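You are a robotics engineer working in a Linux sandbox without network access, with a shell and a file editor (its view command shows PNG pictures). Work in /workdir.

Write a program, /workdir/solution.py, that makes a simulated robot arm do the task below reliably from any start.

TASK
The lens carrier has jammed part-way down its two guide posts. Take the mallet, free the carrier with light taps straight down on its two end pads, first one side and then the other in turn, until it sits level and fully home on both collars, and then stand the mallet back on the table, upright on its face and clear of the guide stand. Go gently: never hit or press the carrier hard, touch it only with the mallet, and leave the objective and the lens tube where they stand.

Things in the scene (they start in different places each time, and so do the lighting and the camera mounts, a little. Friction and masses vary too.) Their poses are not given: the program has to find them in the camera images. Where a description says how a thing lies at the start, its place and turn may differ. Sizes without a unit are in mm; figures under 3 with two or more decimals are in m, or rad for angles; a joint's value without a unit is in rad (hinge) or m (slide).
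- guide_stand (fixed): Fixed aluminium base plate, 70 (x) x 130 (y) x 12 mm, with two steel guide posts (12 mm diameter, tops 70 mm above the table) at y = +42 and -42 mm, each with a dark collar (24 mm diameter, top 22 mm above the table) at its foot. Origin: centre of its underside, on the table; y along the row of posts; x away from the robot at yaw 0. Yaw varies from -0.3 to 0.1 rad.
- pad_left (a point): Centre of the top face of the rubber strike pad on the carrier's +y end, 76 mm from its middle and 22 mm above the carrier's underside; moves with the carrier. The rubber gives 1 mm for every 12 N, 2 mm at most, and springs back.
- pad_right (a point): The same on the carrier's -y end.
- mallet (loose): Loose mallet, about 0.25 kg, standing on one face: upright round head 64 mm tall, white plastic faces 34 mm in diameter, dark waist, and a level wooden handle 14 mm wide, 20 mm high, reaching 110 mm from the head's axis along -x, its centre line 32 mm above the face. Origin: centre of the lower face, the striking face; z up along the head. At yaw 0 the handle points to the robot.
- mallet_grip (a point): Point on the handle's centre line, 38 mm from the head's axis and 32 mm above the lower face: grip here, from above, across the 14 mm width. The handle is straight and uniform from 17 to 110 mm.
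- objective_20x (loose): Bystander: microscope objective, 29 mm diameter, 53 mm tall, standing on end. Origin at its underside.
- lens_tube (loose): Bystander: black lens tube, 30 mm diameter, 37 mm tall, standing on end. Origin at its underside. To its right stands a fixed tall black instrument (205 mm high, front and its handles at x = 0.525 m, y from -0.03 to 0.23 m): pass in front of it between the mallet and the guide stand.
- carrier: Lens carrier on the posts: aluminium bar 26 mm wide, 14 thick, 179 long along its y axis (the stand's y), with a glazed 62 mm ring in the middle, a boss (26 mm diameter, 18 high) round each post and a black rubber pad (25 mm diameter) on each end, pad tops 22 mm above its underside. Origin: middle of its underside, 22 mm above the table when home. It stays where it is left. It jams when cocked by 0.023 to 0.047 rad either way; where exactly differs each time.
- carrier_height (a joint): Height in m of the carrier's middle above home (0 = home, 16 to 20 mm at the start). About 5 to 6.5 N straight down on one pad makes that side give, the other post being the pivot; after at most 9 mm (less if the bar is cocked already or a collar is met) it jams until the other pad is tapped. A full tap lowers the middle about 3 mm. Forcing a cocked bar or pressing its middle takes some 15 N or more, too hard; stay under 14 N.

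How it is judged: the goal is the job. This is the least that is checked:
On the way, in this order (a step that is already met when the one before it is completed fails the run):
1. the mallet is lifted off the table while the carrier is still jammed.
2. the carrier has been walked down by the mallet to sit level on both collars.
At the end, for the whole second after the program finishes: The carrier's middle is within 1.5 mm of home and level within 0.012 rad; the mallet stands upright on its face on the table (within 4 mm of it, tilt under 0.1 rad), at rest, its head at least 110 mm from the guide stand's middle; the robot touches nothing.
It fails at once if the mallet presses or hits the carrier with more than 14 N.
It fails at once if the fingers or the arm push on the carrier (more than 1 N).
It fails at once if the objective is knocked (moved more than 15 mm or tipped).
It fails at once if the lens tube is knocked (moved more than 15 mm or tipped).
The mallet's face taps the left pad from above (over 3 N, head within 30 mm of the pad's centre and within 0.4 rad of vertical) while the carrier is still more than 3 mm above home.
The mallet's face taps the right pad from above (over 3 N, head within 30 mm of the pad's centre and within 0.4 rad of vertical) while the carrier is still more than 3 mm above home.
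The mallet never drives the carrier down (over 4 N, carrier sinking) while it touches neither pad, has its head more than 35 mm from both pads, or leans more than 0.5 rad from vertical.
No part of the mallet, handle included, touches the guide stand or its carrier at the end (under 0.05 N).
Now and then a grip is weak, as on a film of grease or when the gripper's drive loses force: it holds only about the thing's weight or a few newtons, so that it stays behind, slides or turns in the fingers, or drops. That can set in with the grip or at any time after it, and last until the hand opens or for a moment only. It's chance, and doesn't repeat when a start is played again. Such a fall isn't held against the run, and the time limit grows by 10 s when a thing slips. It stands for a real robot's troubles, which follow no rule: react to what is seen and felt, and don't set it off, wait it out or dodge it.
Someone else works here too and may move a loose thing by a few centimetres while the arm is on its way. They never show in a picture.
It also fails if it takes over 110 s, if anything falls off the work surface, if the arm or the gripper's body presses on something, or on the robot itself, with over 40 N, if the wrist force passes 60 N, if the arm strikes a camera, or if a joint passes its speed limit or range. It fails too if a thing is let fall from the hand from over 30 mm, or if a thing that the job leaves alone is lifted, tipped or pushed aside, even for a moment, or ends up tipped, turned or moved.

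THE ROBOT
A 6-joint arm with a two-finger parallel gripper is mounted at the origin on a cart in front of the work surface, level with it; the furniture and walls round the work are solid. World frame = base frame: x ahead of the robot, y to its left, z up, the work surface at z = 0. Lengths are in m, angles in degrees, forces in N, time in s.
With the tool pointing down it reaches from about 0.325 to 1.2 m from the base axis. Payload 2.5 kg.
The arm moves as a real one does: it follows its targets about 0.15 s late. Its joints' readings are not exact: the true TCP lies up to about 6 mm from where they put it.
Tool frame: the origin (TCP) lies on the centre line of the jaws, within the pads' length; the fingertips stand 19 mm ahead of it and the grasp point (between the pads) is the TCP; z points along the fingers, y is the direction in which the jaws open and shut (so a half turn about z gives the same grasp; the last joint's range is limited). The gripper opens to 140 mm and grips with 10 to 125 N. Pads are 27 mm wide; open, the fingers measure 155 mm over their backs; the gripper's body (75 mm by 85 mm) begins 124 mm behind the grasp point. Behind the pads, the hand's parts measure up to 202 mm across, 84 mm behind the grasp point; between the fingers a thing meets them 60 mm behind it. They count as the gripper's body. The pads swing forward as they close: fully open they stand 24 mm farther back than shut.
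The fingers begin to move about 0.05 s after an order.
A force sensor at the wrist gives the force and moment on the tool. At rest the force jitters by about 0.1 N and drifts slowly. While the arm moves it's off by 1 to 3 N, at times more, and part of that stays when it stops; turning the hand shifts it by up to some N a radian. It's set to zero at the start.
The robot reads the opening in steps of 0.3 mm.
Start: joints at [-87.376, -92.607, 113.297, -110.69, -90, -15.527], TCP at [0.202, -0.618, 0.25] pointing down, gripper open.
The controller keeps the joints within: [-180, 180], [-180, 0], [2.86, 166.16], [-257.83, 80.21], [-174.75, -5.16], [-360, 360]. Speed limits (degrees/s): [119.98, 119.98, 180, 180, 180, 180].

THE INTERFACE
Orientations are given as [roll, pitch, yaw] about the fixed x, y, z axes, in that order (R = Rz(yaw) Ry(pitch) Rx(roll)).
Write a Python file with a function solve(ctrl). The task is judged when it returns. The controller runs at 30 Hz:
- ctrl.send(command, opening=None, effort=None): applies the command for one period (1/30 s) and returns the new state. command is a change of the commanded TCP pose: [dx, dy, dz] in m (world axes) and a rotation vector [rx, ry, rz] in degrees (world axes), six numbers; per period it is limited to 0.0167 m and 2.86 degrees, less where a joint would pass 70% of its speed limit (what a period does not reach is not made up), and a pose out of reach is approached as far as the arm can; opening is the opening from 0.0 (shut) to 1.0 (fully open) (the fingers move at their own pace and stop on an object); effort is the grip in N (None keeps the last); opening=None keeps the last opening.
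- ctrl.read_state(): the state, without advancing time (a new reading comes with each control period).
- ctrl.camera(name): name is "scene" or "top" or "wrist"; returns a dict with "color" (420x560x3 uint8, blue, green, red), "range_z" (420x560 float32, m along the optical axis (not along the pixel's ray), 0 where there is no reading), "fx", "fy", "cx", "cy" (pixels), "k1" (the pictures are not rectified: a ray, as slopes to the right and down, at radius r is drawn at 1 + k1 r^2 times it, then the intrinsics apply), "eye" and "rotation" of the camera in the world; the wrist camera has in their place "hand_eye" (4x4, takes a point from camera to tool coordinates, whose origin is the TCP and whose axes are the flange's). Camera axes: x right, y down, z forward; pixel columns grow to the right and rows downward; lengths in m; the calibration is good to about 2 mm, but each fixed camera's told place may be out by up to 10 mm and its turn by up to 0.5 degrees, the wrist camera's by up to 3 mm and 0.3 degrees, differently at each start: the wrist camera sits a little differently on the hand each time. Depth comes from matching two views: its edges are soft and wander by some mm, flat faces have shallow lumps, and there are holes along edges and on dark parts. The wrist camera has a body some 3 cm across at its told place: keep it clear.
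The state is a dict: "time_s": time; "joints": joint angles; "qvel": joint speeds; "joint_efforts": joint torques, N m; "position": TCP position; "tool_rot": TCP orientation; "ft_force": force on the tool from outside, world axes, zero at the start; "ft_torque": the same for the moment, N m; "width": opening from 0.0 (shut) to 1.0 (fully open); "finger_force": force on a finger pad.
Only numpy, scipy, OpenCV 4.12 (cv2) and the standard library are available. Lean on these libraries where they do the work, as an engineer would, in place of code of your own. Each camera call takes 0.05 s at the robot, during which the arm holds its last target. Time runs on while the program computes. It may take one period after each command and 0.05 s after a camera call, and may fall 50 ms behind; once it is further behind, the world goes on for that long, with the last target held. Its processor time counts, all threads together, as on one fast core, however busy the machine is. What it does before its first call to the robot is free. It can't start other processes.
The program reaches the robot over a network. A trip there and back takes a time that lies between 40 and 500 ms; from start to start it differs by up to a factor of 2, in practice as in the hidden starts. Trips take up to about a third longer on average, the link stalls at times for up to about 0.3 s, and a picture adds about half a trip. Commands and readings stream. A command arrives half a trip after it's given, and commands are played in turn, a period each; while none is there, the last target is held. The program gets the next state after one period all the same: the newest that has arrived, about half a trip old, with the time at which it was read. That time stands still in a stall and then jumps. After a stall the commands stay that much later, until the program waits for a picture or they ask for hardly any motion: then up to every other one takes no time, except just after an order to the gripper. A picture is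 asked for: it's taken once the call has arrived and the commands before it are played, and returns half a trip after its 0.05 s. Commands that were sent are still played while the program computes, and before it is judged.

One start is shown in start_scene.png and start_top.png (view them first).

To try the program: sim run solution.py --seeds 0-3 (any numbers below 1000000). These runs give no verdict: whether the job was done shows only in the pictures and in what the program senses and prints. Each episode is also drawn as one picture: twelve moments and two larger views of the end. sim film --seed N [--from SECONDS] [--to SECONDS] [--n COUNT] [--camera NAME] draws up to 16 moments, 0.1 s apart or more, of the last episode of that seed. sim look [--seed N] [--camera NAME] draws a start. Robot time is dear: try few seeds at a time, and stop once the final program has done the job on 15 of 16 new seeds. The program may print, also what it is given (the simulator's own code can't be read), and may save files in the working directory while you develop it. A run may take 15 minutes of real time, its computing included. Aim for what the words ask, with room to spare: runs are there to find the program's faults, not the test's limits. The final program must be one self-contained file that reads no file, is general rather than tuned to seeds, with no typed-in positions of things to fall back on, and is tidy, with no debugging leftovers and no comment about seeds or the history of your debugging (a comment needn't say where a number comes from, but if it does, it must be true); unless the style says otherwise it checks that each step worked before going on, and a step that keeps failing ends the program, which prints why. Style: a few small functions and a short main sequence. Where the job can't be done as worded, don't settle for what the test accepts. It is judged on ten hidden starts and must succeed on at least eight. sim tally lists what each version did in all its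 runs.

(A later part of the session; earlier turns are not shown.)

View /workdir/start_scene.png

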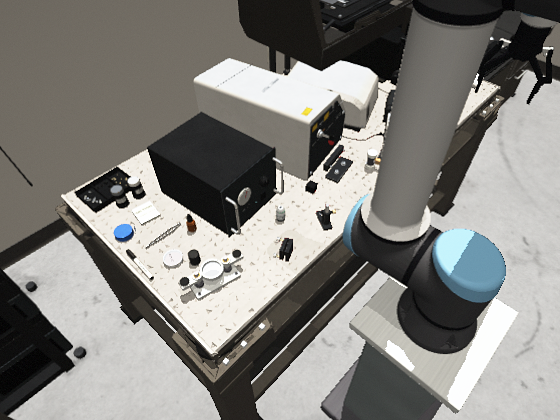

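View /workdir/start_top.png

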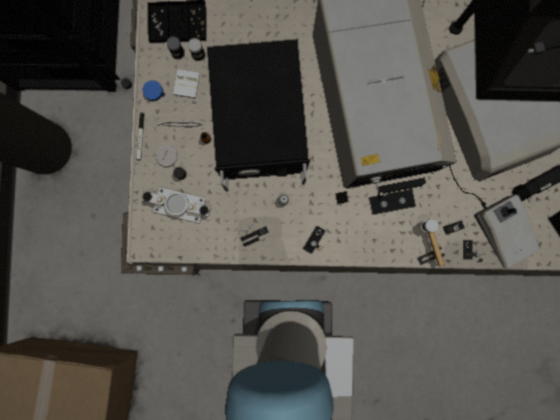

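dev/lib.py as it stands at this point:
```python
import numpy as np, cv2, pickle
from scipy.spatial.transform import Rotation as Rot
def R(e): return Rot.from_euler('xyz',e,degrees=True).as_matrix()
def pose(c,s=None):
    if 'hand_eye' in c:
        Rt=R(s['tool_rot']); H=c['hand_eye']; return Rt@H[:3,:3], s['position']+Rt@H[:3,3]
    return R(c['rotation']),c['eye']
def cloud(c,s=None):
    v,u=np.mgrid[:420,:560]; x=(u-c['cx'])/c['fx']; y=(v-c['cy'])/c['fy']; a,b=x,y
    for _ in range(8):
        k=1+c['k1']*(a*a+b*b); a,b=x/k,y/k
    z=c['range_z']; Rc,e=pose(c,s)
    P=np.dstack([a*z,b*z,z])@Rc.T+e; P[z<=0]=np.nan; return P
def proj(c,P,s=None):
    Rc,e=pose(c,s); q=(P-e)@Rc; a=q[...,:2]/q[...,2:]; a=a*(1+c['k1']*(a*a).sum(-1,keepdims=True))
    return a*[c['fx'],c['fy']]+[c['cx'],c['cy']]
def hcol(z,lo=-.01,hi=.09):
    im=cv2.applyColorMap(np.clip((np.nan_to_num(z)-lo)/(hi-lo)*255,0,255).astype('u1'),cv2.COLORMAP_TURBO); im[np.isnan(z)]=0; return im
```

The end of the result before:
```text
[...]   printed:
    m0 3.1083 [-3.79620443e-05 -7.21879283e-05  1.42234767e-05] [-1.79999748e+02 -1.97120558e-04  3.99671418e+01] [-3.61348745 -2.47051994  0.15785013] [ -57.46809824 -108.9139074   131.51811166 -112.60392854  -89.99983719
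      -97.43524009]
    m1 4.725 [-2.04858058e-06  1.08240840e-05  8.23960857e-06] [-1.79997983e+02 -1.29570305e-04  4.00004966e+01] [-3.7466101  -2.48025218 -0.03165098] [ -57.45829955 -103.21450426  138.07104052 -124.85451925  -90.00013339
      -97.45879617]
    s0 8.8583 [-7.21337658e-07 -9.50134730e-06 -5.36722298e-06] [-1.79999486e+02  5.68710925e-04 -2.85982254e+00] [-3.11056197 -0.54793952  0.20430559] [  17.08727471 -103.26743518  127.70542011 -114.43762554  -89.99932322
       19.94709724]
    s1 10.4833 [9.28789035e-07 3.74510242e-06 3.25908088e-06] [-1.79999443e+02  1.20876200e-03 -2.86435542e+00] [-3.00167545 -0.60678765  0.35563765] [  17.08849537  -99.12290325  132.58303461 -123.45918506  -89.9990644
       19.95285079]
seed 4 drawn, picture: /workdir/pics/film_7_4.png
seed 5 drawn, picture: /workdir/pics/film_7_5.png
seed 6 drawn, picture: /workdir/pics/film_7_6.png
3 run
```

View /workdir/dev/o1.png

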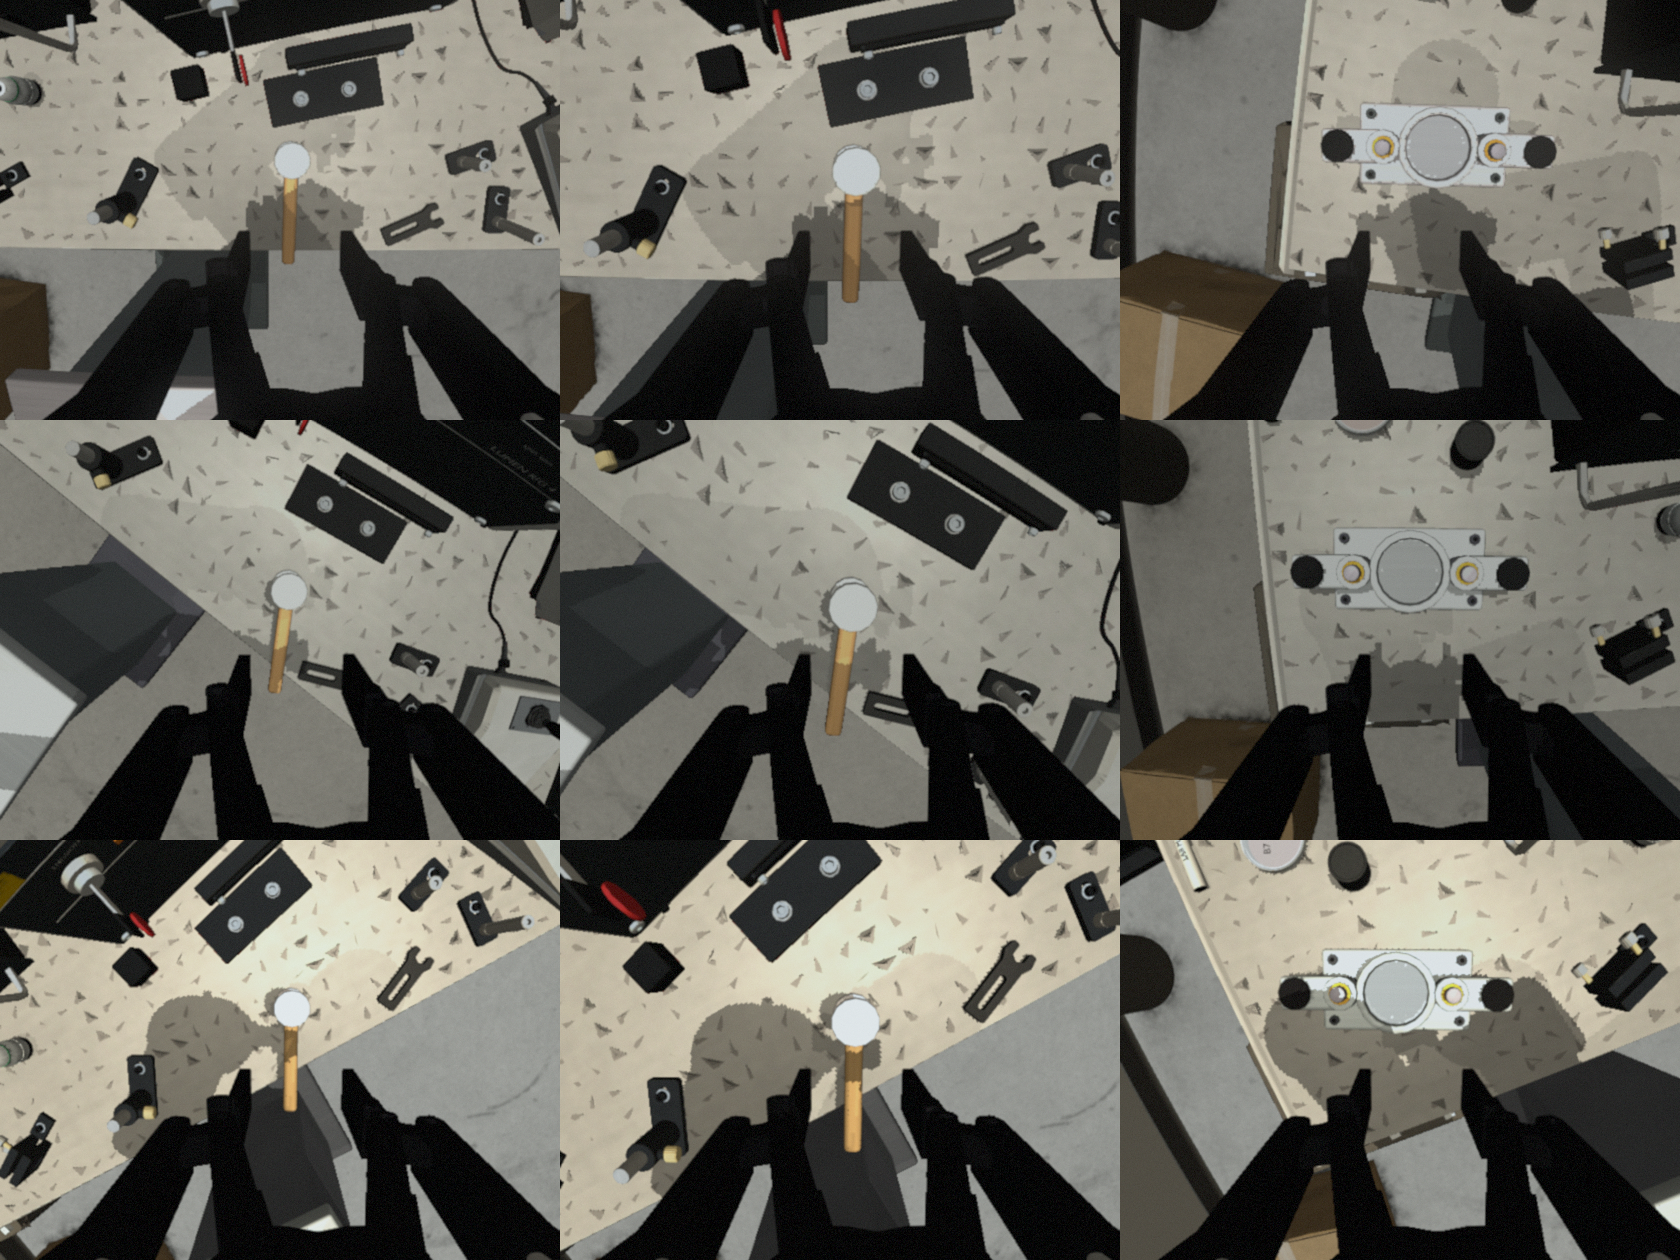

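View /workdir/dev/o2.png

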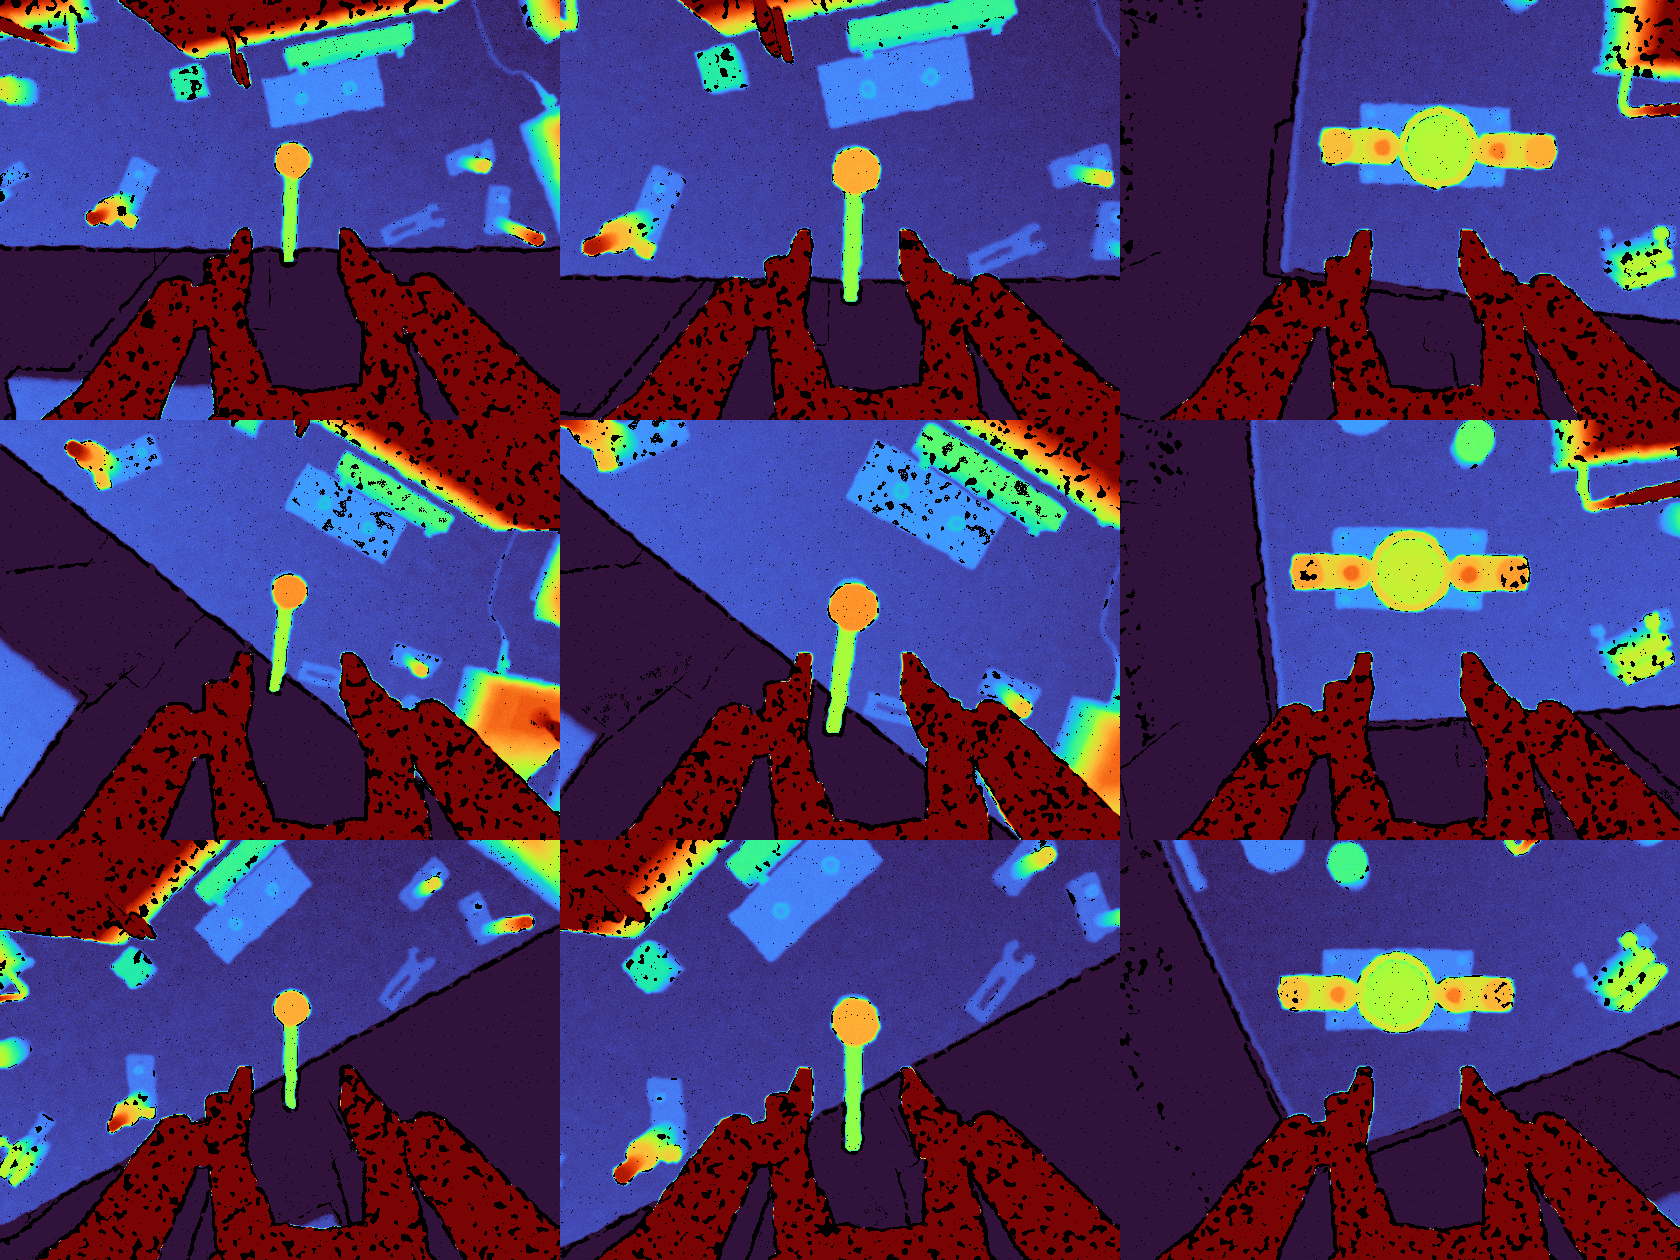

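```bash
cd /workdir/dev; cat > v2.py <<'E'
from lib import *
from scipy import ndimage
def level(P,c,r=.16):
    p=P[np.isfinite(P[...,2])]; t=p[(abs(p[:,2])<.015)&(np.hypot(*(p[:,:2]-c).T)<r)]
    A=np.c_[t[:,:2]-c,np.ones(len(t))]; w=np.array([0,0,np.median(t[:,2])])
    for tol in(.004,.002,.0015):
        k=abs(A@w-t[:,2])<tol; w=np.linalg.lstsq(A[k],t[k,2],rcond=None)[0]
    return w,(A@w-t[:,2])[k].std()
ims=[]
for i in range(3):
  d=pickle.load(open(f'b{i}.pk','rb'))
  for n in('m0','m1','s0','s1'):
    c,s=d[n]; P=cloud(c,s); ctr=s['position'][:2]+[.05,0]; w,sd=level(P,ctr); h=P[...,2]-(P[...,:2]-ctr)@w[:2]-w[2]
    print(i,n,w.round(4),round(sd*1e3,2))
    near=np.hypot(*(P[...,:2]-ctr).transpose(2,0,1))<.11
    if n[0]=='m':
        m=near&(h>.055)&(h<.07)&(c['color'].min(2)>100); print('  head',P[m].mean(0),np.median(h[m]), np.median(h[near&(h>.036)&(h<.048)]))
    else:
        m=near&(h>.04)&(h<.08); q=P[m][:,:2]; o=q.mean(0); v=np.linalg.svd(q-o,full_matrices=False)[2][0]; v*=np.sign(v[1]); u=np.array([v[1],-v[0]])
        x=(P[...,:2]-o)@u; y=(P[...,:2]-o)@v
        f=lambda m:round(float(np.nanmedian(h[m]))*1e3,2)
        print('  ',o,np.arctan2(u[1],u[0]),'pads',[f(np.hypot(x,y-k*.076)<.008) for k in(1,-1)],'post',[f(np.hypot(x,y-k*.042)<.003) for k in(1,-1)],'glass',f(np.hypot(x,y)<.02),'plate',[f((abs(y-k*.047)<.012)&(abs(abs(x)-.026)<.005)) for k in(1,-1)])
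        g=np.hypot(x,y)<.02; print('   glass slope',np.linalg.lstsq(np.c_[x[g],y[g],x[g]*0+1],h[g],rcond=None)[0])
        if n=='s1':
            sl=np.s_[90:210,170:450]; ims.append(cv2.resize(np.hstack([c['color'][sl],hcol(h,.045,.072)[sl]]),None,fx=3,fy=3,interpolation=cv2.INTER_NEAREST))
cv2.imwrite('o1.png',np.vstack(ims))
E
python3 v2.py
```

View /workdir/dev/o1.png

```text
0 m0 [-0.0108  0.0069 -0.0036] 0.7
  head [ 0.44310542 -0.22616445  0.0593203 ] 0.06328322106584847 0.041206515453724404
0 m1 [-0.0113  0.0068 -0.0044] 0.66
  head [ 0.44384847 -0.22650367  0.05871802] 0.06338097454022926 0.041351036251356624
0 s0 [-0.0102 -0.0053 -0.0038] 0.7
   [0.47666368 0.31751929] 0.12251175241207851 pads [60.86, 62.46] post [69.2, 69.34] glass 47.08 plate [12.35, 12.29]
   glass slope [-0.00530226 -0.01936993  0.04707716]
0 s1 [-0.0104 -0.0053 -0.0042] 0.68
   [0.47684246 0.31719967] 0.12498703096305232 pads [60.81, 62.7] post [69.4, 69.51] glass 47.08 plate [12.27, 12.31]
   glass slope [-0.00237787 -0.0147617   0.04708079]
1 m0 [-0.0121  0.0061 -0.0016] 0.7
  head [ 0.41499911 -0.26113653  0.06206911] 0.06372791121404142 0.041609710612586184
1 m1 [-0.0123  0.006  -0.0016] 0.66
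  head [ 0.41573183 -0.26176813  0.06211987] 0.06367620654877089 0.041580967138352194
1 s0 [-0.0098 -0.0038 -0.0016] 0.7
   [0.48382938 0.310866  ] -0.05501838452153584 pads [61.95, 62.44] post [69.49, 69.95] glass 47.63 plate [12.53, 12.52]
   glass slope [-0.00745887  0.00067881  0.04762026]
1 s1 [-0.0102 -0.0039 -0.0017] 0.67
   [0.4839552  0.31181789] -0.0556652437495059 pads [62.0, 62.59] post [69.75, 69.98] glass 47.55 plate [12.3, 12.29]
   glass slope [ 0.0069189  -0.0022569   0.04754531]
2 m0 [-0.0087  0.0065 -0.0049] 0.7
  head [ 0.40455044 -0.24627901  0.05833511] 0.06366933197131242 0.041540613248833874
2 m1 [-0.0092  0.0066 -0.005 ] 0.67
  head [ 0.40505871 -0.24725022  0.05845738] 0.06377407818276892 0.04163727632189136
2 s0 [-0.008  -0.0055 -0.0051] 0.71
   [0.46761142 0.295643  ] -0.407329851976648 pads [61.18, 62.03] post [70.27, 69.83] glass 47.11 plate [12.48, 12.53]
   glass slope [0.00397753 0.00155621 0.04708346]
2 s1 [-0.008  -0.0054 -0.0052] 0.67
   [0.46775789 0.2961674 ] -0.4102984473390589 pads [61.44, 62.15] post [69.82, 70.03] glass 47.03 plate [12.39, 12.3]
   glass slope [ 0.00382583 -0.00784923  0.04703154]
```

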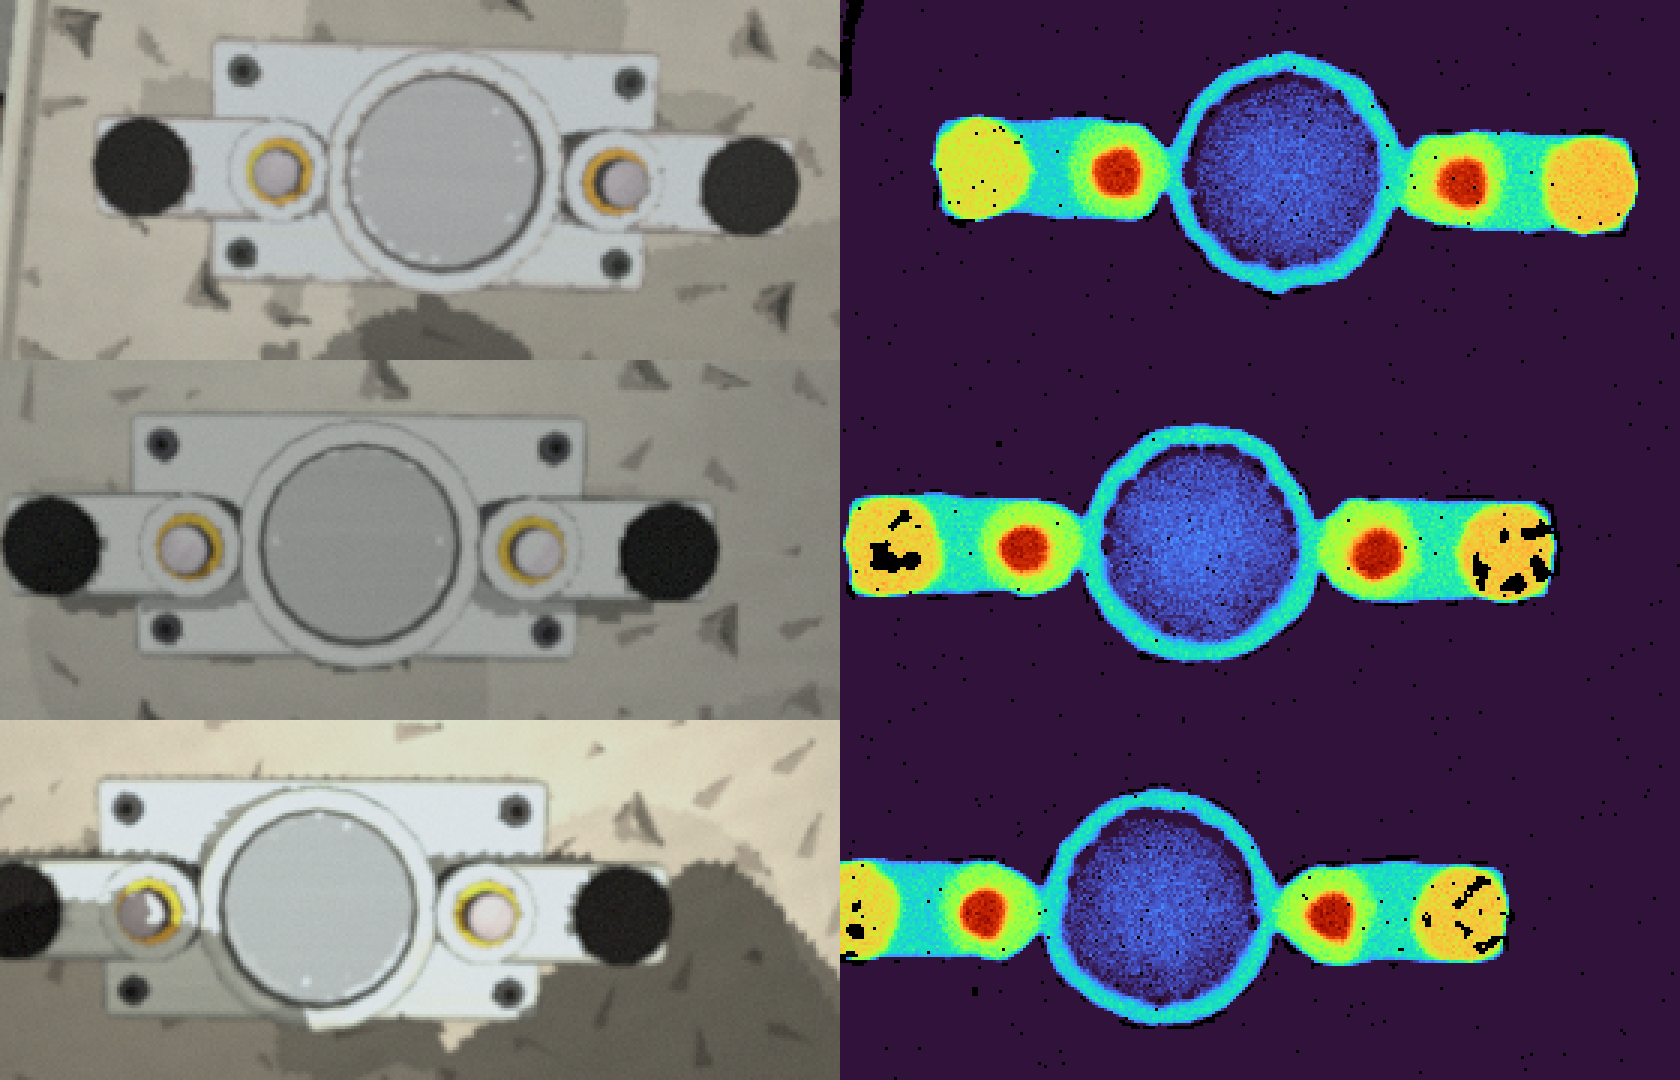

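```bash
cd /workdir/dev; cat > rec.py <<'E'

# ---- development recorder ----
import os as _os, pickle as _pk
class _Rec:
    def __init__(s,c): s.c=c; s.log=[]; s.pics=[]; s.p=c.read_state()['position'].copy()
    def send(s,cmd,opening=None,effort=None):
        st=s.c.send(cmd,opening=opening,effort=effort); s.p=s.p+np.array(cmd[:3])
        s.log.append(np.r_[st['time_s'],s.p,st['position'],st['ft_force'],st['ft_torque'],st['width'],st['finger_force'],st['tool_rot']]); return st
    def read_state(s): return s.c.read_state()
    def camera(s,n):
        c=s.c.camera(n); s.pics.append((n,c,s.c.read_state())); return c
_solve=solve
def solve(ctrl):
    r=_Rec(ctrl)
    try: _solve(r)
    finally:
        i=0
        while _os.path.exists(f'/workdir/dev/r{i}.pk'): i+=1
        _pk.dump((np.array(r.log),r.pics),open(f'/workdir/dev/r{i}.pk','wb')); print('log',i)
E
cat > plot.py <<'E'
import numpy as np,cv2
def plot(series,w=1500,h=260,title='',ylim=None,dots=False):
    im=np.full((h,w,3),255,'u1'); X=np.concatenate([s[0] for s in series]);Y=np.concatenate([s[1] for s in series])
    x0,x1=X.min(),X.max(); y0,y1=ylim or (Y.min(),Y.max()+1e-9)
    fx=lambda x:(50+(x-x0)/(x1-x0)*(w-60)); fy=lambda y:(h-20-(np.clip(y,y0,y1)-y0)/(y1-y0)*(h-35))
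    def ticks(a,b,n):
        s=10**np.floor(np.log10((b-a)/n)); s*=[k for k in(1,2,5,10) if (b-a)/(s*k)<=n][0]; return np.arange(np.ceil(a/s)*s,b,s)
    for x in ticks(x0,x1,25): cv2.line(im,(int(fx(x)),0),(int(fx(x)),h-20),(225,)*3); cv2.putText(im,'%g'%round(x,4),(int(fx(x))-10,h-5),0,.4,0)
    for y in ticks(y0,y1,10): cv2.line(im,(50,int(fy(y))),(w,int(fy(y))),(225,)*3); cv2.putText(im,'%g'%round(y,4),(2,int(fy(y))+4),0,.4,0)
    for (x,y),c in zip(series,[(200,0,0),(0,150,0),(0,0,220),(0,150,200),(150,0,150),(0,0,0)]*9):
        cv2.polylines(im,[np.c_[fx(x),fy(y)].astype('i4')],False,c,1,cv2.LINE_AA)
    cv2.putText(im,title,(60,12),0,.5,0); return im
if __name__=='__main__':
    import sys,pickle
    L,_=pickle.load(open(f'/workdir/dev/r{sys.argv[1]}.pk','rb'))
    if len(sys.argv)>2: L=L[(L[:,0]>float(sys.argv[2]))&(L[:,0]<float(sys.argv[3]))]
    t=L[:,0]
    cv2.imwrite('/workdir/dev/o1.png',np.vstack([plot([(t,L[:,3]*1e3),(t,L[:,6]*1e3)],title='z',ylim=(L[:,6].min()*1e3,min(L[:,6].max()*1e3,150))),plot([(t,L[:,7+i]) for i in range(3)],title='F'),plot([(t,L[:,10+i]) for i in range(3)],title='M'),plot([(t,L[:,13]*140),(t,L[:,14])],title='width mm, finger force',ylim=(0,100))]))
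E
(cat lib.py; sed -e 1d -e '/__main__/,$d' coarse.py; cat <<'E'
def level(P,c,r=.16):
    p=P[np.isfinite(P[...,2])][::5]; t=p[(abs(p[:,2])<.015)&(np.hypot(*(p[:,:2]-c).T)<r)]
    A=np.c_[t[:,:2]-c,np.ones(len(t))]; w=np.array([0,0,np.median(t[:,2])])
    for tol in(.004,.002,.0015):
        k=abs(A@w-t[:,2])<tol; w=np.linalg.lstsq(A[k],t[k,2],rcond=None)[0]
    return w,P[...,2]-(P[...,:2]-c)@w[:2]-w[2]
def solve(ctrl):
    s=ctrl.read_state(); cp=s['position'].copy(); cr=R(s['tool_rot'])
    def move(p,yaw,T,**k_):
        nonlocal cp,cr
        Rn=R([180,0,np.degrees(yaw)]); rv=Rot.from_matrix(Rn@cr.T).as_rotvec(degrees=True); n=int(T*30)
        u=np.linspace(0,1,n+1); u=np.diff(u*u*(3-2*u))
        for k in u: ctrl.send(np.r_[k*(p-cp),k*rv],**k_)
        cp=np.array(p);cr=Rn
    def hold(n,**k):
        for _ in range(n): s=ctrl.send(np.zeros(6),**k)
        return s
    def shot():
        hold(10); c=ctrl.camera('wrist'); s=ctrl.read_state(); return c,cloud(c,s)
    H=height_map(cloud(ctrl.camera('top')))
    m,my,*_=match(H,mallet_shape,np.radians(np.arange(-90,90,10)),30); st,sy,*_=match(H,stand_shape,np.arange(-.4,.21,.05),37)
    U=lambda a:np.array([np.cos(a),np.sin(a)])
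    move(np.r_[m-.038*U(my),.12],my,2,opening=.35); c,P=shot(); w,h=level(P,m)
    k=(np.hypot(*(P[...,:2]-m).transpose(2,0,1))<.06)&(abs(h-.064)<.005); m=P[k][:,:2].mean(0)
    r=P[...,:2]-m; k=(abs(h-.042)<.004)&(r@U(my)<-.03)&(r@U(my)>-.11)&(abs(r@U(my+1.57))<.03); d=-r[k].mean(0); my=np.arctan2(d[1],d[0])
    g=m-.038*U(my); zg=w[2]+.032
    move(np.r_[g,zg],my,1.2); hold(10); hold(40,opening=0,effort=80); shot()
    move(np.r_[g,.15],my,1); shot()
    move(np.r_[st-.09*U(sy),.15],sy,2.5); move(np.r_[st-.09*U(sy),.12],sy,.5)
    c,P=shot(); w2,h=level(P,st); r=P[...,:2]-st
    k=(abs(r@U(sy))<.045)&(np.hypot(r[...,0],r[...,1])<.11)&(h>.04)&(h<.08)
    q=P[k][:,:2]; o=q.mean(0); v=np.linalg.svd(q-o,full_matrices=False)[2][0]; v*=np.sign(v[1]); u=np.array([v[1],-v[0]]); sy=np.arctan2(u[1],u[0])
    y=(q-o)@v; o=o+v*(np.percentile(y,1)+np.percentile(y,99))/2
    def pads(P,h): return {k:np.nanmedian(h[np.hypot(*(P[...,:2]-o-k*.076*v).transpose(2,0,1))<.008]) for k in(1,-1)}
    ph=pads(P,h); print(w,w2,ph)
    for side,fast,vel in((1,.002,.002),(-1,.004,.008),(1,.004,.02)):
        xy=o+side*.078*v-.038*u; z=ph[side]+w2[2]+.032
        move(np.r_[xy,.12],sy,1); move(np.r_[xy,z+.004],sy,1); f0=hold(20)['ft_force'][2]
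        print('pad',side,'expect z',z,ctrl.read_state()['time_s'])
        for i in range(600):
            s=ctrl.read_state()
            if s['ft_force'][2]-f0>9.5: break
            zn=max(cp[2]-vel/30,min(z-fast,s['position'][2]-.0006)); zn=min(zn,cp[2])
            ctrl.send([0,0,zn-cp[2],0,0,0]); cp[2]=zn
        hold(20); move(cp+[0,0,.003],sy,1); move(np.r_[xy,.12],sy,.7); move(np.r_[o-.09*u,.12],sy,1)
        c,P=shot(); _,h=level(P,st); ph=pads(P,h); print(ph)
E
cat rec.py) > p2.py; cd ..; sim run dev/p2.py --seeds 7-8; python3 dev/plot.py 0
```

View /workdir/dev/o1.png

```text
seed 7: ran (77.04 s, 0.26 s of it while the program computed)
  peaks (forces smoothed over 0.04 s; joint_speed as a share of its limit): {'wrist_N': 13.77, 'joint_speed': 0.46}
  printed:
    [-0.01304979  0.00589814 -0.00351502] [-0.01036781 -0.0055786  -0.00378585] {1: np.float64(0.0632913058953735), -1: np.float64(0.060268324615001395)}
    pad 1 expect z 0.09150545943567379 14.5417
    {1: np.float64(0.05765609468381727), -1: np.float64(0.06205285398545919)}
    pad -1 expect z 0.09026700752575947 41.1667
    {1: np.float64(0.05982157173475708), -1: np.float64(0.0531527968899325)}
    pad 1 expect z 0.08803572527505737 51.7083
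    {1: np.float64(0.05114114471774891), -1: np.float64(0.055635502197375675)}
    log 1
seed 8: ran (56.32 s, 0.31 s of it while the program computed)
  peaks (forces smoothed over 0.04 s; joint_speed as a share of its limit): {'wrist_N': 10.1, 'joint_speed': 0.48}; upsets: ['mallet was moved 16 mm at 2.3 s']
  printed:
    [-0.01108971  0.00514866 -0.00348017] [-0.00824998 -0.00864954 -0.00416344] {1: np.float64(0.06137042721428666), -1: np.float64(0.06188248731581681)}
    pad 1 expect z 0.08920698944017967 15.0833
    {1: np.float64(0.057075519576055445), -1: np.float64(0.06307050551710511)}
    pad -1 expect z 0.09090706774299812 27.925
    {1: np.float64(0.05941049813730907), -1: np.float64(0.05439401220656409)}
    pad 1 expect z 0.08724706036320208 43.025
    {1: np.float64(0.050862152255246866), -1: np.float64(0.056782688365397675)}
    log 0
seed 7 drawn, picture: /workdir/pics/film_9_7.png
seed 8 drawn, picture: /workdir/pics/film_9_8.png
2 run
```

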